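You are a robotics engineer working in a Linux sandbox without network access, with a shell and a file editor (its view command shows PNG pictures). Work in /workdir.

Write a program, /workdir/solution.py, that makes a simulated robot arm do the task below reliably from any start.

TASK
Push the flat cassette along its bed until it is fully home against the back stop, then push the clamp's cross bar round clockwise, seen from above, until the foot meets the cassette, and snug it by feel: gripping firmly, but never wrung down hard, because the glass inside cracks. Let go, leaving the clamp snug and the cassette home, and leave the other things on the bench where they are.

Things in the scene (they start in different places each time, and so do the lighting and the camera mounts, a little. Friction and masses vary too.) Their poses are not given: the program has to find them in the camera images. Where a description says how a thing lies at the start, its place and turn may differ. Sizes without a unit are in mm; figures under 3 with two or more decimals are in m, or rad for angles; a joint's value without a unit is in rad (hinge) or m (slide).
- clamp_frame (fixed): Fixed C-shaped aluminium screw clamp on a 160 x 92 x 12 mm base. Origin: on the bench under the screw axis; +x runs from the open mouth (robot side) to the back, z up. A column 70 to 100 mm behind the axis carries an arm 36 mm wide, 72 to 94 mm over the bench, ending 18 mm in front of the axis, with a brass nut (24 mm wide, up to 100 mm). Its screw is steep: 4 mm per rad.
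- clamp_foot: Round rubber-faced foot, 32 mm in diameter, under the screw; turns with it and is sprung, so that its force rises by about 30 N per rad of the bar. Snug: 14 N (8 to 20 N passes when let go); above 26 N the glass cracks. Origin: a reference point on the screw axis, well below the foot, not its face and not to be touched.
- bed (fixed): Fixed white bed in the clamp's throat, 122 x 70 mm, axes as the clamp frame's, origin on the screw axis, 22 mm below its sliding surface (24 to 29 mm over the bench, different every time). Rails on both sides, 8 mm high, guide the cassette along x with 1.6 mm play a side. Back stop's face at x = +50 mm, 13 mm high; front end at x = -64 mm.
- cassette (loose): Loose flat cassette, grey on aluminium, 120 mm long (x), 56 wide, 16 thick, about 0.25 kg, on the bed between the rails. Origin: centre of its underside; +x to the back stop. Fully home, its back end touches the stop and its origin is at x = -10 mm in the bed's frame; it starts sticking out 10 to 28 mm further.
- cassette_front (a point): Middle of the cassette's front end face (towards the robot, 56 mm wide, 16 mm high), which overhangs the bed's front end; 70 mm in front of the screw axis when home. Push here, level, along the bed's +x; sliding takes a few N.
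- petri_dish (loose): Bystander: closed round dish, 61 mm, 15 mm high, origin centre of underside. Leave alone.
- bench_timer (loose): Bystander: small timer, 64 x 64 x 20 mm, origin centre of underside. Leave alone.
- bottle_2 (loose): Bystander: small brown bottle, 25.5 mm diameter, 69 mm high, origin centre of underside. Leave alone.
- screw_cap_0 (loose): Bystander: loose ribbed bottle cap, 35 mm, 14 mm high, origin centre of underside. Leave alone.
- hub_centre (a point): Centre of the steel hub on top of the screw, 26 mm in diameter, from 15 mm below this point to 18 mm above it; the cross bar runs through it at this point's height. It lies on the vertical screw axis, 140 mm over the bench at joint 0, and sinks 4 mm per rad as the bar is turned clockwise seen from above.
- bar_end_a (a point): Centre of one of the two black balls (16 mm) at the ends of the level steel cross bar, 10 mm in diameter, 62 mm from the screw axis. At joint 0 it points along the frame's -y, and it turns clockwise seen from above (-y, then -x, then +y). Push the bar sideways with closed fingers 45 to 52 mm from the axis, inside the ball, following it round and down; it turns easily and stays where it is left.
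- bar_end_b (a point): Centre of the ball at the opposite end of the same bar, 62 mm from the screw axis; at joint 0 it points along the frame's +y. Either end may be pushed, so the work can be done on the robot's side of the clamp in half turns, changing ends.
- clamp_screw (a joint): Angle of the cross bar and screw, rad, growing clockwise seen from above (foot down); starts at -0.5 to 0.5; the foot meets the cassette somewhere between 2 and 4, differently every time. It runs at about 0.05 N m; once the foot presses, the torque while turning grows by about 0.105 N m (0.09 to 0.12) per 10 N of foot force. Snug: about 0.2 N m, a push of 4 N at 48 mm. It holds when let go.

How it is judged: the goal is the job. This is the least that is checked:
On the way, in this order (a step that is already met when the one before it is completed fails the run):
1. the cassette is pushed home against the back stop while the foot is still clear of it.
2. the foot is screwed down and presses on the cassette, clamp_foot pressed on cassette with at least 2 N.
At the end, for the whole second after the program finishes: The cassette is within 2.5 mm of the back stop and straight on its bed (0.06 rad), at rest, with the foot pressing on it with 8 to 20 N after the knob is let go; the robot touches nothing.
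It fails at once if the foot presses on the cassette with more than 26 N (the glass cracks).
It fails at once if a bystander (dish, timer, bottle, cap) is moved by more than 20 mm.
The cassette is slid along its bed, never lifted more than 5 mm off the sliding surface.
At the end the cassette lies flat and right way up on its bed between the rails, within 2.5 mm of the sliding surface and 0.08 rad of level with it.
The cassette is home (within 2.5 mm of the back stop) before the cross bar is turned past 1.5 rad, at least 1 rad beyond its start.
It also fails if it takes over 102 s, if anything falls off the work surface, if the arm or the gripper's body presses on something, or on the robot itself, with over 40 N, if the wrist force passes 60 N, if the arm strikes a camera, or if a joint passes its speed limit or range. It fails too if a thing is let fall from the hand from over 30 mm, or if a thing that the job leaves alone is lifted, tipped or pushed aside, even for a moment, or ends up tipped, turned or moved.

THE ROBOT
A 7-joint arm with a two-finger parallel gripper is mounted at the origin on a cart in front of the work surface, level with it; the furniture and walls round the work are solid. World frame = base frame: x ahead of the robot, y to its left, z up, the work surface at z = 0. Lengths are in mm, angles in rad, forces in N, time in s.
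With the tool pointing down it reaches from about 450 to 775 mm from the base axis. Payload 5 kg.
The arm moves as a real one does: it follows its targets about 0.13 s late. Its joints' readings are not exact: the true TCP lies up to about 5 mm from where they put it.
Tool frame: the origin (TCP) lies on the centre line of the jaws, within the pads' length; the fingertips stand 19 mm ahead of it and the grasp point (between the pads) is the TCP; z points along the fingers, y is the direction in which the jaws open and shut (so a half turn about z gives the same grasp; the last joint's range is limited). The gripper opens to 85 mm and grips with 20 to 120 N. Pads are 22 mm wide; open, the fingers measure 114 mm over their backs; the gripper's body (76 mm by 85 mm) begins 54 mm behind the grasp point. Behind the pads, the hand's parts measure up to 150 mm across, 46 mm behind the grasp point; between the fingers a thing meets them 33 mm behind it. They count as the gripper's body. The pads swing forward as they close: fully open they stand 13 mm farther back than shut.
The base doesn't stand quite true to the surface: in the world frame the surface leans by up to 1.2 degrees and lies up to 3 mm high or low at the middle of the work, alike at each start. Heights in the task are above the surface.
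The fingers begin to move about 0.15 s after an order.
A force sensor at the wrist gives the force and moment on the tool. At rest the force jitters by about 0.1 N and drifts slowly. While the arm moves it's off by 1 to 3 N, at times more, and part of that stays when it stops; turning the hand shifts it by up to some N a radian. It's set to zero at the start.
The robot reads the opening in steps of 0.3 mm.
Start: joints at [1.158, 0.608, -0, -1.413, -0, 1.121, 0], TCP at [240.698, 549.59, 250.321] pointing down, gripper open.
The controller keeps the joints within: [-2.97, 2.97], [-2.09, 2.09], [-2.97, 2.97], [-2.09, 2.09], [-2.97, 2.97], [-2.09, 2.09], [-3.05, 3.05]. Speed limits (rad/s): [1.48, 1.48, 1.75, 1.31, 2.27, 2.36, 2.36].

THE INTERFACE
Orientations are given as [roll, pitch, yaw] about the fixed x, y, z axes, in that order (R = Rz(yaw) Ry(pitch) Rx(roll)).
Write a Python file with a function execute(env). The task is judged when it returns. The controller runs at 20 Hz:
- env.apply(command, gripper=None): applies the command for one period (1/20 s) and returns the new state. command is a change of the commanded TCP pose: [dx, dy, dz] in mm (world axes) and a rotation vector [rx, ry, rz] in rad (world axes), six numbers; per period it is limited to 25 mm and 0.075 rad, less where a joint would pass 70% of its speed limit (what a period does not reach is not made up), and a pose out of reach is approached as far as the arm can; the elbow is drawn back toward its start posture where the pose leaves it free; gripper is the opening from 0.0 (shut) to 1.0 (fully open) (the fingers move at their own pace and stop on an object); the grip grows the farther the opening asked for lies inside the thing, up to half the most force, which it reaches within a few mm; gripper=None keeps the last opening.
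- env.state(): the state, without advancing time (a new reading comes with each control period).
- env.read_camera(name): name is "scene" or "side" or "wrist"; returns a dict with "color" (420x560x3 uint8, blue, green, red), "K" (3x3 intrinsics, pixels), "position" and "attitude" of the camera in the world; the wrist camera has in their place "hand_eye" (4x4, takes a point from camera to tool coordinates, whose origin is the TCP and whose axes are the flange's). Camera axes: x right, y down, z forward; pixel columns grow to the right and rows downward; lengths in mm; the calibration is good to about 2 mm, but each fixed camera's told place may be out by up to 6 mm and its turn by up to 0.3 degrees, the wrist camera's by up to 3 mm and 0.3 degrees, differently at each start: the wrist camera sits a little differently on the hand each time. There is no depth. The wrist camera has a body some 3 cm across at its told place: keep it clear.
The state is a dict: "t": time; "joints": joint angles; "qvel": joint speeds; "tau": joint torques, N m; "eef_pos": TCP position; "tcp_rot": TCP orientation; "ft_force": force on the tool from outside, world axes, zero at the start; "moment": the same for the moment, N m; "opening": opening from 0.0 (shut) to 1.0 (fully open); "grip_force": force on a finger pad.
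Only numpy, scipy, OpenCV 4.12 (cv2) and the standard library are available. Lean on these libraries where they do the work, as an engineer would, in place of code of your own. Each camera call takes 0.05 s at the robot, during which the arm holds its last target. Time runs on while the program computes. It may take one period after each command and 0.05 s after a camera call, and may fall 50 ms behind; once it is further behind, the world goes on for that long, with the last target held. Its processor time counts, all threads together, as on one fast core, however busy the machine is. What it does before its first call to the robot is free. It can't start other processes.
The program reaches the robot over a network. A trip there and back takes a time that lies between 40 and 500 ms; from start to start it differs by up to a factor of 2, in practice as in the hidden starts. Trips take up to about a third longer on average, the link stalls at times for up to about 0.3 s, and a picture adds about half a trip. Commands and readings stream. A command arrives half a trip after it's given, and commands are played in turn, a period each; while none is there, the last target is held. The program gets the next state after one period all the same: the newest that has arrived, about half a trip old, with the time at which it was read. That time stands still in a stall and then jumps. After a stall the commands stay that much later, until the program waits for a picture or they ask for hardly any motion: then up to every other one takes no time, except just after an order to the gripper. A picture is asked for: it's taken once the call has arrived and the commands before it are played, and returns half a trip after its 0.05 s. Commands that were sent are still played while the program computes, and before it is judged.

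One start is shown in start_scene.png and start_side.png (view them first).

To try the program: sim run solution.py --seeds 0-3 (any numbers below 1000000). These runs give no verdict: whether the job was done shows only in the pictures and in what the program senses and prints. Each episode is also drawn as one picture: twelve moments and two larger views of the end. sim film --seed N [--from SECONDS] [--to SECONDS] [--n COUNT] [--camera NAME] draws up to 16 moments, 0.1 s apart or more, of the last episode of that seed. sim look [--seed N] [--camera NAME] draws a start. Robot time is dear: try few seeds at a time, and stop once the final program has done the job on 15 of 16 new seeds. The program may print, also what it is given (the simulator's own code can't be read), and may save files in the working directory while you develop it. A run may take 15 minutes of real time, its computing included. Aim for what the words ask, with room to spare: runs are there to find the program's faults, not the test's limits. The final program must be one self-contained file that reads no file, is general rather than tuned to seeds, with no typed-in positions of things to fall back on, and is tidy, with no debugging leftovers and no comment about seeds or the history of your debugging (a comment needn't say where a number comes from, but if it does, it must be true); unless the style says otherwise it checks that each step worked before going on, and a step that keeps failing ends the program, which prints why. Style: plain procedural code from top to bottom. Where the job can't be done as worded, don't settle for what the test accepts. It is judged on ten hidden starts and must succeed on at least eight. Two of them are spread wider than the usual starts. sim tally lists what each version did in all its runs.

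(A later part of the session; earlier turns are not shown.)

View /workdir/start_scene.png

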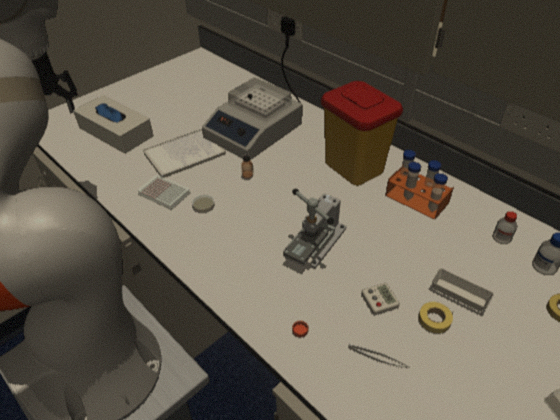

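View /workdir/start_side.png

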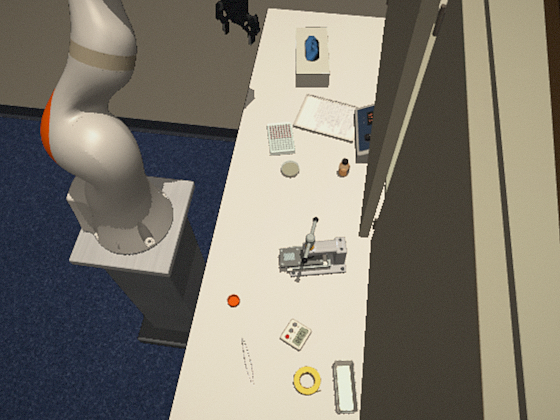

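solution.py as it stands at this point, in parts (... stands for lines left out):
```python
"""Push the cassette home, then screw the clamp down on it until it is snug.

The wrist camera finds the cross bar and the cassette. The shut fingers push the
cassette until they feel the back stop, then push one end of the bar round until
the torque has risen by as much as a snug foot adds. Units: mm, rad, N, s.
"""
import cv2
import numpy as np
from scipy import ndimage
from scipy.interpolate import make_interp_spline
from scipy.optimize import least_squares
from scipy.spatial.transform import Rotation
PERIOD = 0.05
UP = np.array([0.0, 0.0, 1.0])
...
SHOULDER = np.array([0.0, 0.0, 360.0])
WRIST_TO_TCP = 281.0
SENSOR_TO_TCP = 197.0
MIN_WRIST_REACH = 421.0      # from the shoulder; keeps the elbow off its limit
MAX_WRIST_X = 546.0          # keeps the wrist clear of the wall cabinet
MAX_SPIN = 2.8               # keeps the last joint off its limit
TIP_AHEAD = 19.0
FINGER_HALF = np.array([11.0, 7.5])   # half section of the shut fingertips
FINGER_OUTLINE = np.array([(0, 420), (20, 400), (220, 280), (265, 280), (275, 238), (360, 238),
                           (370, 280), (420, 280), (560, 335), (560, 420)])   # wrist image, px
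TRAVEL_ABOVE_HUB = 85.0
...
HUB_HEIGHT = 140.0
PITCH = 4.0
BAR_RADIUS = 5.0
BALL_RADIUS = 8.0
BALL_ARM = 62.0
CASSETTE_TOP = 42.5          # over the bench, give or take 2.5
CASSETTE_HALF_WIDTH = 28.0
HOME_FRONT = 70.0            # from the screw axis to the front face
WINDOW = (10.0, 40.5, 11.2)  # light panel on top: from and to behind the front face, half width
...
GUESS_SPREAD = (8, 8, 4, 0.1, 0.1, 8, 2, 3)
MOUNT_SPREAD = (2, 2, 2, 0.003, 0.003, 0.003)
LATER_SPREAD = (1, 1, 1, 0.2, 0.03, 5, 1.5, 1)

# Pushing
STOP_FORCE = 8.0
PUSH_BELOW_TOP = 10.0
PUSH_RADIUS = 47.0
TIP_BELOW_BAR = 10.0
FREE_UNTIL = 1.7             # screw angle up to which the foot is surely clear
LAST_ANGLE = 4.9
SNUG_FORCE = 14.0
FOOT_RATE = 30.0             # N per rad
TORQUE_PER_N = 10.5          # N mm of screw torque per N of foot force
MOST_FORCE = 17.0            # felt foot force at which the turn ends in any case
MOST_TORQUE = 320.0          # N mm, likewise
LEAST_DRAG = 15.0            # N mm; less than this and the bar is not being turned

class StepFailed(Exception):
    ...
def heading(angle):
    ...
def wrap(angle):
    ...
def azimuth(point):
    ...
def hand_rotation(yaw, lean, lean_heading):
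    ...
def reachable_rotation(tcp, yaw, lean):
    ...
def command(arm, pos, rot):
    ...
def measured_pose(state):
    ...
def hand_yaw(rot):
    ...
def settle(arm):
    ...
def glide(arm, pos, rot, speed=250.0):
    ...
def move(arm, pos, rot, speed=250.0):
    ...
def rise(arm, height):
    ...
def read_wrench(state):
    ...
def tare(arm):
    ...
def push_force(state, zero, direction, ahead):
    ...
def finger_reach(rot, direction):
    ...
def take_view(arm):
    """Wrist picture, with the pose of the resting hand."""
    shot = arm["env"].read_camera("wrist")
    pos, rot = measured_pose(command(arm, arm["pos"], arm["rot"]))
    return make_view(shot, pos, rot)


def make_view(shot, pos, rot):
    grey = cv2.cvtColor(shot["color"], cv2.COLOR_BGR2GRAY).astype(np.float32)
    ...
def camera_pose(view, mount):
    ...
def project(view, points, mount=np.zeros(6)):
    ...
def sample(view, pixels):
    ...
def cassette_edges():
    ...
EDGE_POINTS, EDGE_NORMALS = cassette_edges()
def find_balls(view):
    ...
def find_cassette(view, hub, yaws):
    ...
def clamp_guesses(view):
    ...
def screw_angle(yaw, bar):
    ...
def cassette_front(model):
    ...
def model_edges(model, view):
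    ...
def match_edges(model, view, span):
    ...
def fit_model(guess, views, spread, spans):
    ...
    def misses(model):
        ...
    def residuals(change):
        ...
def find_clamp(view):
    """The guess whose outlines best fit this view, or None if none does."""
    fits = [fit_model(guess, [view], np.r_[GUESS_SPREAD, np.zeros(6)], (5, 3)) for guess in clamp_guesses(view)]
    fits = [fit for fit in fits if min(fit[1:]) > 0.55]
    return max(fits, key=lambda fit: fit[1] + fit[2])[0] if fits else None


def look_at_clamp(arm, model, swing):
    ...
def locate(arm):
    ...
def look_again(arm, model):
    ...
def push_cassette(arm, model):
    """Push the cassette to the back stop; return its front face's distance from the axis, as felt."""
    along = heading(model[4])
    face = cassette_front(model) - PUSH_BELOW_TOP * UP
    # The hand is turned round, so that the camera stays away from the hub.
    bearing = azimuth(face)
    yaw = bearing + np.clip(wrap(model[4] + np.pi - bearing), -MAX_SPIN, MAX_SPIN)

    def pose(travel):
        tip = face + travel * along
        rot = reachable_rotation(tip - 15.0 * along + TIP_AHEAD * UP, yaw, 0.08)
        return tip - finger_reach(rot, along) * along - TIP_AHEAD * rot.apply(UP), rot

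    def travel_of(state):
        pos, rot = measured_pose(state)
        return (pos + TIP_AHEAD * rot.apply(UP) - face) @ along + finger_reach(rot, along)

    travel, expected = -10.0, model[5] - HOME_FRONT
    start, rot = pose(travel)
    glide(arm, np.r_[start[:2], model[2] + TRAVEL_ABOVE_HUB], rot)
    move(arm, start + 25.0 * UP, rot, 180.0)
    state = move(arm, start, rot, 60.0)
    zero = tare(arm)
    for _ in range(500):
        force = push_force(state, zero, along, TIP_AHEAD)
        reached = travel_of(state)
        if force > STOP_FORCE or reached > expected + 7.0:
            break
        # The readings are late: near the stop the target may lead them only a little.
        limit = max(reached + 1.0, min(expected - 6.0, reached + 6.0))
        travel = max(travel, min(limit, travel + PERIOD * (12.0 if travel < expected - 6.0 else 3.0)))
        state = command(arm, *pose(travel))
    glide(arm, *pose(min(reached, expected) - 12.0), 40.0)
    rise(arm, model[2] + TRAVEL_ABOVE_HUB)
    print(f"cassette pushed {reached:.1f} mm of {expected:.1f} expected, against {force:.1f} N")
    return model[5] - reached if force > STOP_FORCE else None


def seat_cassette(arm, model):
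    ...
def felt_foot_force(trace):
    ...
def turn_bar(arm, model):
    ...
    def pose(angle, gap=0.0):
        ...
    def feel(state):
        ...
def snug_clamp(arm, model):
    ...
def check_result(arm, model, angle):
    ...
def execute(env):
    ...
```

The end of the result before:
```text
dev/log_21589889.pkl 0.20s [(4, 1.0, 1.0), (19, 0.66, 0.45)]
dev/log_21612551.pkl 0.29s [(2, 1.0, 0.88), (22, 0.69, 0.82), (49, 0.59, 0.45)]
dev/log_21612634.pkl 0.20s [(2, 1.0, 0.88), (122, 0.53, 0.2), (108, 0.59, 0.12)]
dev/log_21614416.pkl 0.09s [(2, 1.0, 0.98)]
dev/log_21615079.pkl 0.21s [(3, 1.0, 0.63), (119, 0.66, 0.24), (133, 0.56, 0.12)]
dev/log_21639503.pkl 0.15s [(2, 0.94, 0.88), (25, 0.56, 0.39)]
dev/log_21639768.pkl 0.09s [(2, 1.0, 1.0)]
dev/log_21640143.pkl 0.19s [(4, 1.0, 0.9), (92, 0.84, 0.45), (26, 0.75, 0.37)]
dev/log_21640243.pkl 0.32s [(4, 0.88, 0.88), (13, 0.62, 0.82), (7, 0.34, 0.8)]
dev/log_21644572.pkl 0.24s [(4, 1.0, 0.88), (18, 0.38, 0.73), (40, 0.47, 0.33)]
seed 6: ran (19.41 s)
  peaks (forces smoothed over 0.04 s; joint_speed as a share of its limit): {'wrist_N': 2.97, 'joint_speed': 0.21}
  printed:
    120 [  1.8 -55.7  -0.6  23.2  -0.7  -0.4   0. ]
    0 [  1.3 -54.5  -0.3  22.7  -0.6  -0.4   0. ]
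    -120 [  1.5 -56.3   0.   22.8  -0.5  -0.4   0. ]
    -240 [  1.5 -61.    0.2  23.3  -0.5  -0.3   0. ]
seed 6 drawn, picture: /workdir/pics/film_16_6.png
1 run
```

```bash
cd /workdir; python3 - <<'E'
s=open('solution.py').read()
def rep(a,b):
    global s
    assert s.count(a)==1,a
    s=s.replace(a,b)
rep("min(fit[1:]) > 0.55","min(fit[1:]) > 0.5")
rep('''    return make_view(shot, pos, rot)


def make_view(shot, pos, rot):
''','')
rep('''    """Push the cassette to the back stop; return its front face's distance from the axis, as felt."""''','''    """Push the cassette to the back stop.

    Returns its front face's distance from the axis as felt, or None if no stop was felt.
    """''')
rep('''    """Wrist picture, with the pose of the resting hand."""''','''    """Wrist picture as log brightness, the hand blanked out, with the resting hand's pose."""''')
rep("FREE_UNTIL = 1.7             # screw angle up to which the foot is surely clear\nLAST_ANGLE = 4.9\n","FREE_UNTIL = 1.7             # screw angle up to which the foot is surely clear\nLAST_ANGLE = 4.9             # screw angle by which the clamp must be snug\n")
rep("Units: mm, rad, N, s.","\nUnits: mm, rad, N, s.")
rep("foot adds. \n","foot adds.\n")
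open('solution.py','w').write(s)
E
cat solution.py; sim run solution.py --seeds 100-107
```

```text
"""Push the cassette home, then screw the clamp down on it until it is snug.

The wrist camera finds the cross bar and the cassette. The shut fingers push the
cassette until they feel the back stop, then push one end of the bar round until
the torque has risen by as much as a snug foot adds.
Units: mm, rad, N, s.
"""
import cv2
import numpy as np
from scipy import ndimage
from scipy.interpolate import make_interp_spline
from scipy.optimize import least_squares
from scipy.spatial.transform import Rotation

PERIOD = 0.05
UP = np.array([0.0, 0.0, 1.0])

# Arm and hand
SHOULDER = np.array([0.0, 0.0, 360.0])
WRIST_TO_TCP = 281.0
SENSOR_TO_TCP = 197.0
MIN_WRIST_REACH = 421.0      # from the shoulder; keeps the elbow off its limit
MAX_WRIST_X = 546.0          # keeps the wrist clear of the wall cabinet
MAX_SPIN = 2.8               # keeps the last joint off its limit
TIP_AHEAD = 19.0
FINGER_HALF = np.array([11.0, 7.5])   # half section of the shut fingertips
FINGER_OUTLINE = np.array([(0, 420), (20, 400), (220, 280), (265, 280), (275, 238), (360, 238),
                           (370, 280), (420, 280), (560, 335), (560, 420)])   # wrist image, px
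TRAVEL_ABOVE_HUB = 85.0

# Clamp and cassette
HUB_HEIGHT = 140.0
PITCH = 4.0
BAR_RADIUS = 5.0
BALL_RADIUS = 8.0
BALL_ARM = 62.0
CASSETTE_TOP = 42.5          # over the bench, give or take 2.5
CASSETTE_HALF_WIDTH = 28.0
HOME_FRONT = 70.0            # from the screw axis to the front face
WINDOW = (10.0, 40.5, 11.2)  # light panel on top: from and to behind the front face, half width

# How far the parts of a model (see clamp_guesses) may be off
GUESS_SPREAD = (8, 8, 4, 0.1, 0.1, 8, 2, 3)
MOUNT_SPREAD = (2, 2, 2, 0.003, 0.003, 0.003)
LATER_SPREAD = (1, 1, 1, 0.2, 0.03, 5, 1.5, 1)

# Pushing
STOP_FORCE = 8.0
PUSH_BELOW_TOP = 10.0
PUSH_RADIUS = 47.0
TIP_BELOW_BAR = 10.0
FREE_UNTIL = 1.7             # screw angle up to which the foot is surely clear
LAST_ANGLE = 4.9             # screw angle by which the clamp must be snug
SNUG_FORCE = 14.0
FOOT_RATE = 30.0             # N per rad
TORQUE_PER_N = 10.5          # N mm of screw torque per N of foot force
MOST_FORCE = 17.0            # felt foot force at which the turn ends in any case
MOST_TORQUE = 320.0          # N mm, likewise
LEAST_DRAG = 15.0            # N mm; less than this and the bar is not being turned


class StepFailed(Exception):
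    """A step did not work and the job cannot go on."""


def heading(angle):
    return np.array([np.cos(angle), np.sin(angle), 0.0])


def wrap(angle):
    return (angle + np.pi) % (2 * np.pi) - np.pi


def azimuth(point):
    return np.arctan2(point[1], point[0])


# ---------------------------------------------------------------- motion

def hand_rotation(yaw, lean, lean_heading):
    """Hand pointing down at this yaw, then leant so that the fingers point towards lean_heading."""
    tilt = Rotation.from_rotvec(lean * np.cross(heading(lean_heading), UP))
    return tilt * Rotation.from_euler("xyz", [np.pi, 0.0, yaw])


def reachable_rotation(tcp, yaw, lean):
    """As hand_rotation, leaning away from the base by at most `lean`: less if the elbow needs it."""
    while True:
        rot = hand_rotation(yaw, lean, azimuth(tcp))
        wrist = tcp - WRIST_TO_TCP * rot.apply(UP)
        if np.linalg.norm(wrist - SHOULDER) >= MIN_WRIST_REACH or lean < -0.5:
            return rot
        lean -= 0.002


def command(arm, pos, rot):
    """Send one period's target, with the fingers shut, and return the newest state."""
    step = np.r_[pos - arm["pos"], (rot * arm["rot"].inv()).as_rotvec()]
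    arm["pos"], arm["rot"] = pos, rot
    return arm["env"].apply(step, 0.0)


def measured_pose(state):
    return np.asarray(state["eef_pos"]), Rotation.from_euler("xyz", state["tcp_rot"])


def hand_yaw(rot):
    """Yaw of the hand, without its lean."""
    x, y, _, _ = rot.as_quat()
    return 2 * np.arctan2(y, x)


def settle(arm):
    """Hold the target until the readings show the arm at rest; return the state."""
    start = arm["env"].state()["t"]
    for _ in range(60):
        state = command(arm, arm["pos"], arm["rot"])
        arrived = np.linalg.norm(state["eef_pos"] - arm["pos"]) < 0.3
        if np.abs(state["qvel"]).max() < 0.02 and state["t"] - start > (0.2 if arrived else 1.5):
            break
    return state


def glide(arm, pos, rot, speed=250.0):
    """Smooth straight move. The hand spins the way round that the last joint allows."""
    pos0, rot0 = arm["pos"], arm["rot"]
    spin = (wrap(hand_yaw(rot) - azimuth(pos)) - wrap(hand_yaw(rot0) - azimuth(pos0))
            + azimuth(pos) - azimuth(pos0))
    rest = (rot * Rotation.from_rotvec(spin * UP) * rot0.inv()).as_rotvec()
    duration = 1.5 * max(np.linalg.norm(pos - pos0) / speed, abs(spin) / 1.3,
                         np.linalg.norm(rest) / 0.4, 0.3)
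    for u in np.linspace(0.0, 1.0, int(duration / PERIOD) + 2)[1:]:
        u = u * u * (3 - 2 * u)
        tcp = pos0 + u * (pos - pos0)
        turned = Rotation.from_rotvec(u * rest) * rot0 * Rotation.from_rotvec(-u * spin * UP)
        command(arm, tcp, turned)


def move(arm, pos, rot, speed=250.0):
    """Glide to a pose and check that the arm got there; return the state at rest."""
    for _ in range(3):
        glide(arm, pos, rot, speed)
        state = settle(arm)
        at, turn = measured_pose(state)
        if np.linalg.norm(at - pos) < 1.0 and (turn * rot.inv()).magnitude() < 0.01:
            return state
        arm["pos"], arm["rot"] = at, turn
    raise StepFailed(f"the arm cannot reach {np.round(pos)}")


def rise(arm, height):
    """Lift the hand straight up to this TCP height."""
    glide(arm, np.r_[arm["pos"][:2], height], arm["rot"], 150.0)


# ---------------------------------------------------------------- feel

def read_wrench(state):
    return np.r_[state["ft_force"], 1000.0 * np.asarray(state["moment"])]


def tare(arm):
    """Mean force and moment with the arm at rest and touching nothing."""
    return np.mean([read_wrench(command(arm, arm["pos"], arm["rot"])) for _ in range(10)], axis=0)


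def push_force(state, zero, direction, ahead):
    """Force with which the fingers' leading edge pushes in this direction, `ahead` of the TCP.

    Across the fingers it is taken from the moment, which motion disturbs far less than the force.
    """
    wrench = read_wrench(state) - zero
    rot = measured_pose(state)[1]
    lever = (SENSOR_TO_TCP + ahead) * rot.apply(UP) + finger_reach(rot, direction) * direction
    force = (np.cross(wrench[3:], lever) + (wrench[:3] @ lever) * lever) / (lever @ lever)
    return -force @ direction


def finger_reach(rot, direction):
    """How far the shut fingertips stand out from their centre line in this direction."""
    return np.abs(rot.inv().apply(direction)[:2]) @ FINGER_HALF


# ---------------------------------------------------------------- vision

def take_view(arm):
    """Wrist picture as log brightness, the hand blanked out, with the resting hand's pose."""
    shot = arm["env"].read_camera("wrist")
    pos, rot = measured_pose(command(arm, arm["pos"], arm["rot"]))
    grey = cv2.cvtColor(shot["color"], cv2.COLOR_BGR2GRAY).astype(np.float32)
    tone = np.log(cv2.GaussianBlur(grey, (0, 0), 0.8) + 15.0)
    hidden = cv2.fillPoly(np.zeros(grey.shape, np.uint8), [FINGER_OUTLINE.astype(np.int32)], 1)
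    tone[hidden > 0] = np.nan
    return {"tone": tone, "K": np.asarray(shot["K"]), "hand_eye": np.asarray(shot["hand_eye"]),
            "pos": pos, "rot": rot.as_matrix()}


def camera_pose(view, mount):
    """Camera position and axes; `mount` corrects the told hand-eye place and turn."""
    turn = Rotation.from_rotvec(mount[3:]).as_matrix()
    return (view["pos"] + view["rot"] @ (view["hand_eye"][:3, 3] + mount[:3]),
            view["rot"] @ turn @ view["hand_eye"][:3, :3])


def project(view, points, mount=np.zeros(6)):
    eye, axes = camera_pose(view, mount)
    image = (points - eye) @ axes @ view["K"].T
    return image[..., :2] / image[..., 2:]


def sample(view, pixels):
    """Log brightness at these pixels; NaN outside the picture and on the hand."""
    return ndimage.map_coordinates(view["tone"], [pixels[..., 1], pixels[..., 0]], order=1, cval=np.nan)


def cassette_edges():
    """Points on the cassette's top (x from its front face) and the way brightness rises at each."""
    start, end, half = WINDOW
    rows = [(0.0, y, -1, 0) for y in np.linspace(-24, 24, 13)]
    for side in (-1, 1):
        rows += [(x, side * CASSETTE_HALF_WIDTH, 0, side) for x in np.linspace(3, 24, 6)]
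        rows += [(x, side * half, 0, -side) for x in np.linspace(start + 3, end - 3, 7)]
    for x, inward in ((start, 1), (end, -1)):
        rows += [(x, y, inward, 0) for y in np.linspace(3 - half, half - 3, 6)]
    rows = np.array(rows)
    return np.c_[rows[:, :2], np.zeros(len(rows))], np.c_[rows[:, 2:], np.zeros(len(rows))]


EDGE_POINTS, EDGE_NORMALS = cassette_edges()


def find_balls(view):
    """Dark discs of a ball's size at the bar's height, as (contrast, position), best first."""
    eye = camera_pose(view, np.zeros(6))[0]
    x, y = np.mgrid[-150:150, -260:260]
    grid = np.dstack([x + eye[0], y + eye[1], np.full(x.shape, HUB_HEIGHT)])
    plan = sample(view, project(view, grid)).astype(np.float32)
    steps = []
    for angle in np.arange(12) * np.pi / 6:
        outer, inner = (np.roll(plan, np.round(r * heading(angle)[:2]).astype(int), (0, 1))
                        for r in (BALL_RADIUS + 3, BALL_RADIUS - 2.5))
        steps.append(np.nan_to_num(outer - inner))
    score = ndimage.gaussian_filter(np.sort(steps, axis=0)[1:8].mean(axis=0), 1.0)
    peaks = (score == ndimage.maximum_filter(score, 15)) & (score > 0.05)
    return sorted(zip(score[peaks], grid[peaks]), key=lambda ball: -ball[0])[:8]


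def find_cassette(view, hub, yaws):
    """Best (edge score, yaw, distance of the front face from the axis) for a clamp under `hub`."""
    fronts = np.arange(HOME_FRONT - 4, HOME_FRONT + 35, 1.5)
    best = (-np.inf, 0.0, 0.0)
    for yaw in yaws:
        turn = Rotation.from_rotvec(yaw * UP)
        origins = np.r_[hub[:2], CASSETTE_TOP] - np.outer(fronts, heading(yaw))
        points = origins[:, None] + turn.apply(EDGE_POINTS)
        offsets = 2.5 * turn.apply(EDGE_NORMALS)
        step = sample(view, project(view, points + offsets)) - sample(view, project(view, points - offsets))
        scores = np.clip(np.nan_to_num(step), -0.25, 0.25).mean(axis=1)
        best = max(best, (scores.max(), yaw, fronts[scores.argmax()]))
    return best


def clamp_guesses(view):
    """The likeliest rough models in one view: two balls a bar apart, with a cassette under them.

    A model is [hub x, y, z, heading of bar end a, cassette yaw, distance of its front face from
    the axis, its sideways offset, its top's height from the hub, six camera mount corrections].
    """
    balls = find_balls(view)
    guesses = []
    for i, (contrast, a) in enumerate(balls):
        for _, b in balls[:i]:
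            if abs(np.linalg.norm(a - b) - 2 * BALL_ARM) > 12:
                continue
            hub, bar = (a + b) / 2, azimuth(a - b)
            score, yaw, front = find_cassette(view, hub, np.arange(-1.1, 1.1, 0.025))
            if np.sin(yaw - bar) < 0:
                bar += np.pi
            model = np.r_[hub, bar, yaw, front, 0.0, CASSETTE_TOP - HUB_HEIGHT, np.zeros(6)]
            guesses.append((score * contrast, model))
    return [model for _, model in sorted(guesses, key=lambda guess: -guess[0])[:3]]


def screw_angle(yaw, bar):
    return wrap(yaw - np.pi / 2 - bar)


def cassette_front(model):
    """Middle of the top edge of the cassette's front face."""
    yaw, front, offset, top = model[4:8]
    return model[:3] - front * heading(yaw) + offset * heading(yaw + np.pi / 2) + top * UP


def model_edges(model, view):
    """World points on the outlines of the balls and the cassette, and the way brightness rises."""
    eye = camera_pose(view, model[8:])[0]
    angles = np.linspace(-2.2, 2.2, 16)
    points, normals = [], []
    for outward in (heading(model[3]), -heading(model[3])):
        centre = model[:3] + BALL_ARM * outward
        sight = (centre - eye) / np.linalg.norm(centre - eye)
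        across = np.cross(sight, outward)
        across /= np.linalg.norm(across)
        rim = np.outer(np.cos(angles), np.cross(across, sight)) + np.outer(np.sin(angles), across)
        points.append(centre + BALL_RADIUS * rim)
        normals.append(rim)
    turn = Rotation.from_rotvec(model[4] * UP)
    points.append(cassette_front(model) + turn.apply(EDGE_POINTS))
    normals.append(turn.apply(EDGE_NORMALS))
    return np.vstack(points), np.vstack(normals)


def match_edges(model, view, span):
    """Strongest edge within `span` px of each model point: pixel, normal, and whether it is there."""
    points, normals = model_edges(model, view)
    pixels = project(view, points, model[8:])
    normals = project(view, points + normals, model[8:]) - pixels
    normals /= np.linalg.norm(normals, axis=1, keepdims=True)
    shifts = np.arange(-span, span + 0.1, 0.25)
    line = pixels[:, None] + shifts[:, None] * normals[:, None]
    ahead, behind = (np.exp(sample(view, line + side * normals[:, None])) for side in (1, -1))
    peak = np.nan_to_num(ahead - behind).argmax(axis=1)
    rows = np.arange(len(peak))
    found = (ahead[rows, peak] > 1.04 * behind[rows, peak]) & (peak > 0) & (peak < len(shifts) - 1)
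    return line[rows, peak], normals, found


def fit_model(guess, views, spread, spans):
    """Fit the model to the edges in the views; `spread` is how far each part may be off the guess.

    Returns the model and the shares of the ball and cassette outlines that lie on an edge.
    """
    def misses(model):
        return np.array([np.sum((project(view, model_edges(model, view)[0], model[8:]) - pixels)
                                * normals, axis=1) * found
                         for view, (pixels, normals, found) in zip(views, matches)])

    def residuals(change):
        miss = misses(guess + change * spread).ravel()
        return np.r_[0.5 * miss / (1 + miss ** 2) ** 0.25, change]

    change = np.zeros(len(guess))
    for span in spans:
        matches = [match_edges(guess + change * spread, view, span) for view in views]
        change = least_squares(residuals, change, max_nfev=5).x
    model = guess + change * spread
    good = (np.abs(misses(model)) < 1.5) & np.array([found for _, _, found in matches])
    return model, good[:, :-len(EDGE_POINTS)].mean(), good[:, -len(EDGE_POINTS):].mean()


def find_clamp(view):
    """The guess whose outlines best fit this view, or None if none does."""
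    fits = [fit_model(guess, [view], np.r_[GUESS_SPREAD, np.zeros(6)], (5, 3)) for guess in clamp_guesses(view)]
    fits = [fit for fit in fits if min(fit[1:]) > 0.5]
    return max(fits, key=lambda fit: fit[1] + fit[2])[0] if fits else None


def look_at_clamp(arm, model, swing):
    """View of the bar and the cassette's front, from `swing` rad round the clamp's mouth."""
    yaw = model[4] + swing
    tcp = model[:3] - (model[5] * np.cos(swing) + 4.0) * heading(yaw) + TRAVEL_ABOVE_HUB * UP
    needed = np.arcsin((tcp[0] - MAX_WRIST_X) / WRIST_TO_TCP) + 0.02
    move(arm, tcp, reachable_rotation(tcp, yaw, max(0.12, needed)))
    return take_view(arm)


# ---------------------------------------------------------------- steps

def locate(arm):
    """Scan the bench for the clamp, then measure it from both sides."""
    for bearing in (0.0, -0.25, 0.25, -0.5, 0.5):
        tcp = 460.0 * heading(bearing) + 325.0 * UP
        move(arm, tcp, reachable_rotation(tcp, bearing, 0.15))
        views = [take_view(arm)]
        model = find_clamp(views[0])
        if model is None:
            continue
        views += [look_at_clamp(arm, model, swing) for swing in (-0.7, 0.7)]
        model, on_balls, on_cassette = fit_model(model, views, np.r_[GUESS_SPREAD, MOUNT_SPREAD], (8, 4, 2.5))
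        if on_balls > 0.6 and on_cassette > 0.45:
            print(f"clamp at {np.round(model[:3], 1)}, yaw {model[4]:.2f}, screw at "
                  f"{screw_angle(model[4], model[3]):.2f}, cassette out by {model[5] - HOME_FRONT:.1f} mm "
                  f"(outlines matched: {on_balls:.0%}, {on_cassette:.0%})")
            return model
    raise StepFailed("the clamp was not found")


def look_again(arm, model):
    """Measure the bar and the cassette anew, near where the model expects them."""
    spread = np.r_[LATER_SPREAD, np.zeros(6)]
    for swing in (0.0, 0.6, -0.6):
        seen, on_balls, on_cassette = fit_model(model, [look_at_clamp(arm, model, swing)], spread, (9, 4, 2.5))
        if on_balls > 0.4 and on_cassette > 0.3:
            return seen
    raise StepFailed("the bar and the cassette are not where they should be")


def push_cassette(arm, model):
    """Push the cassette to the back stop.

    Returns its front face's distance from the axis as felt, or None if no stop was felt.
    """
    along = heading(model[4])
    face = cassette_front(model) - PUSH_BELOW_TOP * UP
    # The hand is turned round, so that the camera stays away from the hub.
    bearing = azimuth(face)
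    yaw = bearing + np.clip(wrap(model[4] + np.pi - bearing), -MAX_SPIN, MAX_SPIN)

    def pose(travel):
        tip = face + travel * along
        rot = reachable_rotation(tip - 15.0 * along + TIP_AHEAD * UP, yaw, 0.08)
        return tip - finger_reach(rot, along) * along - TIP_AHEAD * rot.apply(UP), rot

    def travel_of(state):
        pos, rot = measured_pose(state)
        return (pos + TIP_AHEAD * rot.apply(UP) - face) @ along + finger_reach(rot, along)

    travel, expected = -10.0, model[5] - HOME_FRONT
    start, rot = pose(travel)
    glide(arm, np.r_[start[:2], model[2] + TRAVEL_ABOVE_HUB], rot)
    move(arm, start + 25.0 * UP, rot, 180.0)
    state = move(arm, start, rot, 60.0)
    zero = tare(arm)
    for _ in range(500):
        force = push_force(state, zero, along, TIP_AHEAD)
        reached = travel_of(state)
        if force > STOP_FORCE or reached > expected + 7.0:
            break
        # The readings are late: near the stop the target may lead them only a little.
        limit = max(reached + 1.0, min(expected - 6.0, reached + 6.0))
        travel = max(travel, min(limit, travel + PERIOD * (12.0 if travel < expected - 6.0 else 3.0)))
        state = command(arm, *pose(travel))
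    glide(arm, *pose(min(reached, expected) - 12.0), 40.0)
    rise(arm, model[2] + TRAVEL_ABOVE_HUB)
    print(f"cassette pushed {reached:.1f} mm of {expected:.1f} expected, against {force:.1f} N")
    return model[5] - reached if force > STOP_FORCE else None


def seat_cassette(arm, model):
    """Push until both the fingers and the camera find the cassette home; return the new model."""
    for _ in range(2):
        felt = push_cassette(arm, model)
        expected = model.copy()
        expected[5] = HOME_FRONT if felt is None else felt
        model = look_again(arm, expected)
        print(f"cassette's front seen {model[5]:.1f} mm from the axis")
        if felt is not None and abs(model[5] - HOME_FRONT) < 4.0:
            return model
    raise StepFailed("the cassette does not go home")


def felt_foot_force(trace):
    """(Screw angle, foot force) now, from the torque's rise over its free-running level."""
    angles, torques = np.array(trace).T
    recent = angles >= min(angles[-1] - 0.03, angles[-3:].min())
    free = (angles > angles[-1] - 1.3) & (angles < angles[-1] - 0.6)
    if angles[-1] < FREE_UNTIL or not free.any():
        return angles[-1], 0.0
    return angles[recent].mean(), (torques[recent].mean() - np.median(torques[free])) / TORQUE_PER_N


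def turn_bar(arm, model):
    """Push bar end a round until the clamp is snug.

    Returns the screw angle at which the bar is left, or None if the fingers did not meet it.
    """
    first = screw_angle(model[4], model[3])
    bearing = azimuth(model)
    # One lean for the whole turn keeps the moment of the hand's weight constant.
    lean = max(0.0, np.arcsin((model[0] + PUSH_RADIUS + 3.0 - MAX_WRIST_X) / WRIST_TO_TCP))
    ahead = TIP_AHEAD - TIP_BELOW_BAR

    def pose(angle, gap=0.0):
        """The hand spins with the bar, so that one edge of the fingers leads, at a known radius."""
        bar = model[3] - (angle - first)
        forward = heading(bar - np.pi / 2)
        yaw = model[4] + np.pi - angle - np.arctan2(FINGER_HALF[1], FINGER_HALF[0])
        rot = hand_rotation(np.clip(yaw, bearing - MAX_SPIN, bearing + MAX_SPIN), lean, 0.0)
        centre = (model[:3] + PUSH_RADIUS * heading(bar) - PITCH * (angle - first) * UP
                  - (BAR_RADIUS + finger_reach(rot, forward) + gap) * forward)
        return centre - ahead * rot.apply(UP), rot

    knots = np.arange(first, LAST_ANGLE + 0.2, 0.1)
    angles = np.arange(first, knots[-1], 0.004)
    path = make_interp_spline(knots, [pose(angle)[0] for angle in knots], k=1)(angles)

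    def feel(state):
        """Screw angle and torque (N mm) in this reading."""
        angle = angles[np.linalg.norm(path - state["eef_pos"], axis=1).argmin()]
        forward = heading(model[3] - (angle - first) - np.pi / 2)
        return angle, PUSH_RADIUS * push_force(state, zero, forward, ahead)

    start, rot = pose(first, 10.0)
    glide(arm, np.r_[start[:2], model[2] + TRAVEL_ABOVE_HUB], rot)
    state = move(arm, start, rot, 80.0)
    zero = tare(arm)
    glide(arm, *pose(first), 25.0)

    angle, speed, goal, foot = first, 0.0, LAST_ANGLE, 0.0
    trace, goals, missed = [(first, 0.0)], [], False
    for _ in range(800):
        reached, torque = feel(state)
        if reached > trace[-1][0]:
            trace.append((reached, torque))
            at, foot = felt_foot_force(trace)
            missed = reached > first + 0.25 and max(t for _, t in trace) < LEAST_DRAG
            # The torque gives the first half of the snug force and the spring's rate the second,
            # so that neither the thread's friction nor the spring alone sets the result.
            if foot < 4.0:
                goals = []
            elif foot < 10.0 or not goals:
                goals.append(at + (SNUG_FORCE - foot) / FOOT_RATE)
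            goal = np.median(goals) if goals else LAST_ANGLE
        if missed or reached > goal - 0.01 or foot > MOST_FORCE or torque > MOST_TORQUE:
            break
        wanted = 0.6 if angle < FREE_UNTIL - 0.3 else 0.15 if goals else 0.25
        speed += np.clip(wanted - speed, -0.04, 0.04)
        # The readings are late: where the foot may press, the target may lead them only a little.
        limit = min(goal, max(min(FREE_UNTIL, reached + 0.45), reached + 0.2))
        angle = max(angle, min(angle + speed * PERIOD, limit))
        state = command(arm, *pose(angle))

    glide(arm, *pose(angle, 8.0), 25.0)
    rise(arm, model[2] + TRAVEL_ABOVE_HUB)
    if missed:
        print("the fingers did not meet the bar")
        return None
    print(f"bar left at {angle:.2f} rad, foot force felt {foot:.1f} N")
    if not 9.0 < foot < 19.0:
        raise StepFailed("the clamp did not come snug")
    return angle


def snug_clamp(arm, model):
    """Turn the bar, measuring anew if it is missed; return the model and the final screw angle."""
    angle = turn_bar(arm, model)
    if angle is None:
        model = locate(arm)
        angle = turn_bar(arm, model)
    if angle is None:
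        raise StepFailed("the fingers keep missing the bar")
    return model, angle


def check_result(arm, model, angle):
    """Check that the bar stayed where it was left and that the cassette is still home."""
    turned = angle - screw_angle(model[4], model[3])
    expected = model.copy()
    expected[2:4] -= PITCH * turned, turned
    expected[7] += PITCH * turned
    seen = look_again(arm, expected)
    slip, shift = seen[3] - expected[3], seen[5] - model[5]
    print(f"bar seen {slip:.2f} rad short of that, cassette shifted by {shift:.1f} mm")
    if abs(slip) > 0.2 or shift > 2.5:
        raise StepFailed("the bar or the cassette is not where it was left")


def execute(env):
    pos, rot = measured_pose(env.state())
    arm = {"env": env, "pos": pos, "rot": rot}
    try:
        model = locate(arm)
        model = seat_cassette(arm, model)
        model, angle = snug_clamp(arm, model)
        check_result(arm, model, angle)
        print("done: the cassette is home and the clamp is snug")
    except StepFailed as reason:
        print(f"stopped: {reason}")
seed 100: ran (57.43 s, 0.26 s of it while the program computed)
  peaks (forces smoothed over 0.04 s; joint_speed as a share of its limit): {'wrist_N': 12.98, 'joint_speed': 0.57}
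  printed:
    clamp at [564.7  37.8 143.2], yaw -0.27, screw at 0.48, cassette out by 9.8 mm (outlines matched: 97%, 89%)
    cassette pushed 11.8 mm of 9.8 expected, against 8.1 N
    cassette's front seen 68.3 mm from the axis
    bar left at 2.98 rad, foot force felt 13.0 N
    bar seen 0.02 rad short of that, cassette shifted by 0.0 mm
    done: the cassette is home and the clamp is snug
seed 101: ran (53.75 s, 0.39 s of it while the program computed)
  peaks (forces smoothed over 0.04 s; joint_speed as a share of its limit): {'wrist_N': 8.32, 'joint_speed': 0.58}
  printed:
    clamp at [514.2 -19.7 144.2], yaw 0.06, screw at 0.31, cassette out by 20.1 mm (outlines matched: 100%, 93%)
    cassette pushed 22.1 mm of 20.1 expected, against 8.1 N
    cassette's front seen 68.7 mm from the axis
    bar left at 2.88 rad, foot force felt 13.5 N
    bar seen 0.04 rad short of that, cassette shifted by 0.3 mm
    done: the cassette is home and the clamp is snug
seed 102: ran (60.03 s, 0.47 s of it while the program computed)
  peaks (forces smoothed over 0.04 s; joint_speed as a share of its limit): {'wrist_N': 12.9, 'joint_speed': 0.55}
  printed:
    clamp at [544.9 140.1 141.6], yaw -0.11, screw at -0.39, cassette out by 16.5 mm (outlines matched: 94%, 84%)
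    cassette pushed 17.6 mm of 16.5 expected, against 8.5 N
    cassette's front seen 68.9 mm from the axis
    bar left at 2.88 rad, foot force felt 12.8 N
    bar seen 0.02 rad short of that, cassette shifted by -0.2 mm
    done: the cassette is home and the clamp is snug
seed 103: ran (56.89 s, 0.42 s of it while the program computed)
  peaks (forces smoothed over 0.04 s; joint_speed as a share of its limit): {'wrist_N': 12.64, 'joint_speed': 0.58}
  printed:
    clamp at [ 477.  -146.1  146.5], yaw 0.22, screw at -0.02, cassette out by 14.8 mm (outlines matched: 98%, 96%)
    cassette pushed 15.9 mm of 14.8 expected, against 9.2 N
    cassette's front seen 69.0 mm from the axis
    bar left at 3.68 rad, foot force felt 12.2 N
    bar seen 0.03 rad short of that, cassette shifted by -0.2 mm
    done: the cassette is home and the clamp is snug
seed 104: ran (57.28 s, 0.29 s of it while the program computed)
  peaks (forces smoothed over 0.04 s; joint_speed as a share of its limit): {'wrist_N': 13.66, 'joint_speed': 0.66}
  printed:
    clamp at [529.3  73.7 145.7], yaw -0.22, screw at -0.43, cassette out by 18.7 mm (outlines matched: 96%, 99%)
    cassette pushed 20.4 mm of 18.7 expected, against 8.3 N
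    cassette's front seen 68.3 mm from the axis
    bar left at 3.05 rad, foot force felt 13.0 N
    bar seen 0.03 rad short of that, cassette shifted by -0.1 mm
    done: the cassette is home and the clamp is snug
seed 105: ran (63.45 s, 0.23 s of it while the program computed)
  peaks (forces smoothed over 0.04 s; joint_speed as a share of its limit): {'wrist_N': 12.74, 'joint_speed': 0.55}
  printed:
    clamp at [577.6 115.  143.4], yaw 0.01, screw at 0.06, cassette out by 16.8 mm (outlines matched: 100%, 93%)
    cassette pushed 18.7 mm of 16.8 expected, against 8.0 N
    cassette's front seen 68.6 mm from the axis
    bar left at 2.82 rad, foot force felt 13.3 N
    bar seen 0.03 rad short of that, cassette shifted by 0.3 mm
    done: the cassette is home and the clamp is snug
seed 106: ran (56.61 s, 0.46 s of it while the program computed)
  peaks (forces smoothed over 0.04 s; joint_speed as a share of its limit): {'wrist_N': 8.37, 'joint_speed': 0.55}
  printed:
    clamp at [ 509.8 -102.2  147.5], yaw -0.18, screw at -0.23, cassette out by 10.4 mm (outlines matched: 100%, 95%)
    cassette pushed 13.1 mm of 10.4 expected, against 8.2 N
    cassette's front seen 68.5 mm from the axis
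    bar left at 2.88 rad, foot force felt 12.7 N
    bar seen 0.03 rad short of that, cassette shifted by 0.0 mm
    done: the cassette is home and the clamp is snug
seed 107: ran (63.26 s, 0.31 s of it while the program computed)
  peaks (forces smoothed over 0.04 s; joint_speed as a share of its limit): {'wrist_N': 12.86, 'joint_speed': 0.55}
  printed:
    clamp at [540.7 -85.7 146.5], yaw 0.15, screw at -0.27, cassette out by 8.9 mm (outlines matched: 100%, 92%)
    cassette pushed 10.1 mm of 8.9 expected, against 8.9 N
    cassette's front seen 68.6 mm from the axis
    bar left at 3.47 rad, foot force felt 12.6 N
    bar seen 0.03 rad short of that, cassette shifted by 0.1 mm
    done: the cassette is home and the clamp is snug
seed 100 drawn, picture: /workdir/pics/film_24_100.png
seed 101 drawn, picture: /workdir/pics/film_24_101.png
seed 102 drawn, picture: /workdir/pics/film_24_102.png
seed 103 drawn, picture: /workdir/pics/film_24_103.png
seed 104 drawn, picture: /workdir/pics/film_24_104.png
seed 105 drawn, picture: /workdir/pics/film_24_105.png
seed 106 drawn, picture: /workdir/pics/film_24_106.png
seed 107 drawn, picture: /workdir/pics/film_24_107.png
8 run
```

```bash
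cd /workdir; sim run solution.py --seeds 108-115; sim tally
```

View /workdir/pics/film_24_103.png

```text
seed 108: ran (58.41 s, 0.38 s of it while the program computed)
  peaks (forces smoothed over 0.04 s; joint_speed as a share of its limit): {'wrist_N': 9.6, 'joint_speed': 0.56}
  printed:
    clamp at [528.4 -51.1 144.1], yaw -0.09, screw at 0.03, cassette out by 9.9 mm (outlines matched: 100%, 95%)
    cassette pushed 12.4 mm of 9.9 expected, against 8.1 N
    cassette's front seen 67.9 mm from the axis
    bar left at 3.39 rad, foot force felt 12.5 N
    bar seen 0.02 rad short of that, cassette shifted by 0.3 mm
    done: the cassette is home and the clamp is snug
seed 109: ran (63.18 s, 0.3 s of it while the program computed)
  peaks (forces smoothed over 0.04 s; joint_speed as a share of its limit): {'wrist_N': 12.56, 'joint_speed': 0.57}
  printed:
    clamp at [548.1  55.8 142.7], yaw -0.10, screw at 0.49, cassette out by 17.2 mm (outlines matched: 100%, 96%)
    cassette pushed 19.1 mm of 17.2 expected, against 8.1 N
    cassette's front seen 68.4 mm from the axis
    bar left at 3.79 rad, foot force felt 13.0 N
    bar seen 0.03 rad short of that, cassette shifted by 0.3 mm
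    done: the cassette is home and the clamp is snug
seed 110: ran (60.39 s, 0.33 s of it while the program computed)
  peaks (forces smoothed over 0.04 s; joint_speed as a share of its limit): {'wrist_N': 8.68, 'joint_speed': 0.57}
  printed:
    clamp at [ 495.8 -101.   147.1], yaw 0.01, screw at 0.03, cassette out by 13.4 mm (outlines matched: 100%, 85%)
    cassette pushed 15.3 mm of 13.4 expected, against 8.0 N
    cassette's front seen 68.4 mm from the axis
    bar left at 3.93 rad, foot force felt 13.1 N
    bar seen 0.03 rad short of that, cassette shifted by 0.2 mm
    done: the cassette is home and the clamp is snug
seed 111: ran (54.17 s, 0.52 s of it while the program computed)
  peaks (forces smoothed over 0.04 s; joint_speed as a share of its limit): {'wrist_N': 9.0, 'joint_speed': 0.56}
  printed:
    clamp at [527.3   0.7 146. ], yaw 0.10, screw at -0.16, cassette out by 9.0 mm (outlines matched: 100%, 100%)
    cassette pushed 11.1 mm of 9.0 expected, against 8.3 N
    cassette's front seen 68.6 mm from the axis
    bar left at 2.98 rad, foot force felt 12.8 N
    bar seen 0.04 rad short of that, cassette shifted by 0.1 mm
    done: the cassette is home and the clamp is snug
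seed 112: ran (59.24 s, 0.33 s of it while the program computed)
  peaks (forces smoothed over 0.04 s; joint_speed as a share of its limit): {'wrist_N': 14.97, 'joint_speed': 0.55}
  printed:
    clamp at [497.3 186.5 143.3], yaw -0.28, screw at -0.45, cassette out by 21.7 mm (outlines matched: 88%, 96%)
    cassette pushed 23.1 mm of 21.7 expected, against 9.2 N
    cassette's front seen 68.6 mm from the axis
    bar left at 3.00 rad, foot force felt 12.4 N
    bar seen 0.03 rad short of that, cassette shifted by -0.1 mm
    done: the cassette is home and the clamp is snug
seed 113: ran (67.63 s, 0.41 s of it while the program computed)
  peaks (forces smoothed over 0.04 s; joint_speed as a share of its limit): {'wrist_N': 13.5, 'joint_speed': 0.55}
  printed:
    clamp at [ 524.4 -184.1  147.8], yaw 0.07, screw at -0.01, cassette out by 23.2 mm (outlines matched: 100%, 99%)
    cassette pushed 24.6 mm of 23.2 expected, against 8.1 N
    cassette's front seen 68.6 mm from the axis
    bar left at 3.36 rad, foot force felt 12.4 N
    bar seen 0.03 rad short of that, cassette shifted by -0.1 mm
    done: the cassette is home and the clamp is snug
seed 114: ran (70.28 s, 0.42 s of it while the program computed)
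  peaks (forces smoothed over 0.04 s; joint_speed as a share of its limit): {'wrist_N': 12.83, 'joint_speed': 0.53}
  printed:
    clamp at [ 551.1 -189.1  148.1], yaw 0.13, screw at -0.34, cassette out by 17.1 mm (outlines matched: 100%, 98%)
    cassette pushed 18.3 mm of 17.1 expected, against 8.3 N
    cassette's front seen 68.5 mm from the axis
    bar left at 3.45 rad, foot force felt 12.3 N
    bar seen 0.02 rad short of that, cassette shifted by 0.0 mm
    done: the cassette is home and the clamp is snug
seed 115: ran (58.33 s, 0.4 s of it while the program computed)
  peaks (forces smoothed over 0.04 s; joint_speed as a share of its limit): {'wrist_N': 12.88, 'joint_speed': 0.56}
  printed:
    clamp at [517.8 -82.1 144.5], yaw 0.20, screw at -0.35, cassette out by 19.2 mm (outlines matched: 99%, 97%)
    cassette pushed 20.1 mm of 19.2 expected, against 8.9 N
    cassette's front seen 68.7 mm from the axis
    bar left at 3.24 rad, foot force felt 12.3 N
    bar seen 0.02 rad short of that, cassette shifted by -0.0 mm
    done: the cassette is home and the clamp is snug
seed 108 drawn, picture: /workdir/pics/film_32_108.png
seed 109 drawn, picture: /workdir/pics/film_32_109.png
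seed 110 drawn, picture: /workdir/pics/film_32_110.png
seed 111 drawn, picture: /workdir/pics/film_32_111.png
seed 112 drawn, picture: /workdir/pics/film_32_112.png
seed 113 drawn, picture: /workdir/pics/film_32_113.png
seed 114 drawn, picture: /workdir/pics/film_32_114.png
seed 115 drawn, picture: /workdir/pics/film_32_115.png
8 run
version 1, dev/probe0.py: 1 runs, on seeds 1; peak wrist force 0 N, highest fall 0 mm, largest shift of a thing to be left alone 0 mm
version 2, dev/probe1.py: 1 runs, on seeds 1; peak wrist force 3 N, highest fall 0 mm, largest shift of a thing to be left alone 0 mm
version 3, dev/probe1.py: 1 runs, on seeds 1; peak wrist force 2 N, highest fall 0 mm, largest shift of a thing to be left alone 0 mm
version 4, dev/run.py: 1 runs, on seeds 1; peak wrist force 12 N, highest fall 0 mm, largest shift of a thing to be left alone 0 mm
version 5, dev/run.py: 4 runs, on seeds 2-5; peak wrist force 14 N, highest fall 0 mm, largest shift of a thing to be left alone 0 mm
version 6, dev/touch.py: 2 runs, on seeds 3-4; peak wrist force 9 N, highest fall 0 mm, largest shift of a thing to be left alone 0 mm
version 7, dev/run.py: 5 runs, on seeds 6-10; peak wrist force 14 N, highest fall 0 mm, largest shift of a thing to be left alone 0 mm
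version 8, dev/cab.py: 1 runs, on seeds 6; peak wrist force 3 N, highest fall 0 mm, largest shift of a thing to be left alone 0 mm
version 9, solution.py as it stands: 16 runs, on seeds 100-115; peak wrist force 15 N, highest fall 0 mm, largest shift of a thing to be left alone 0 mm
```

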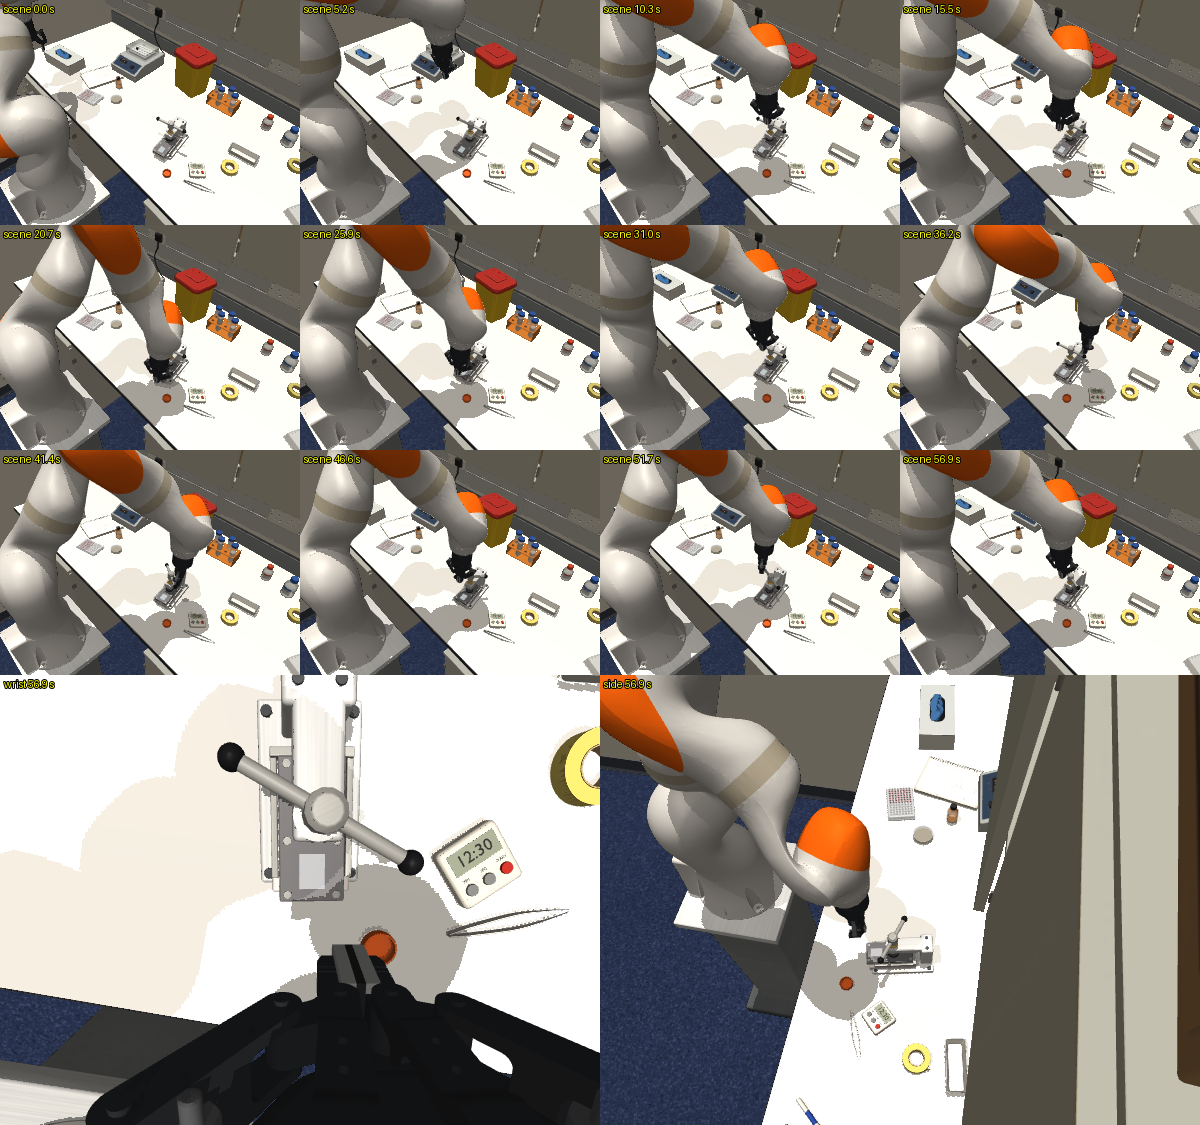

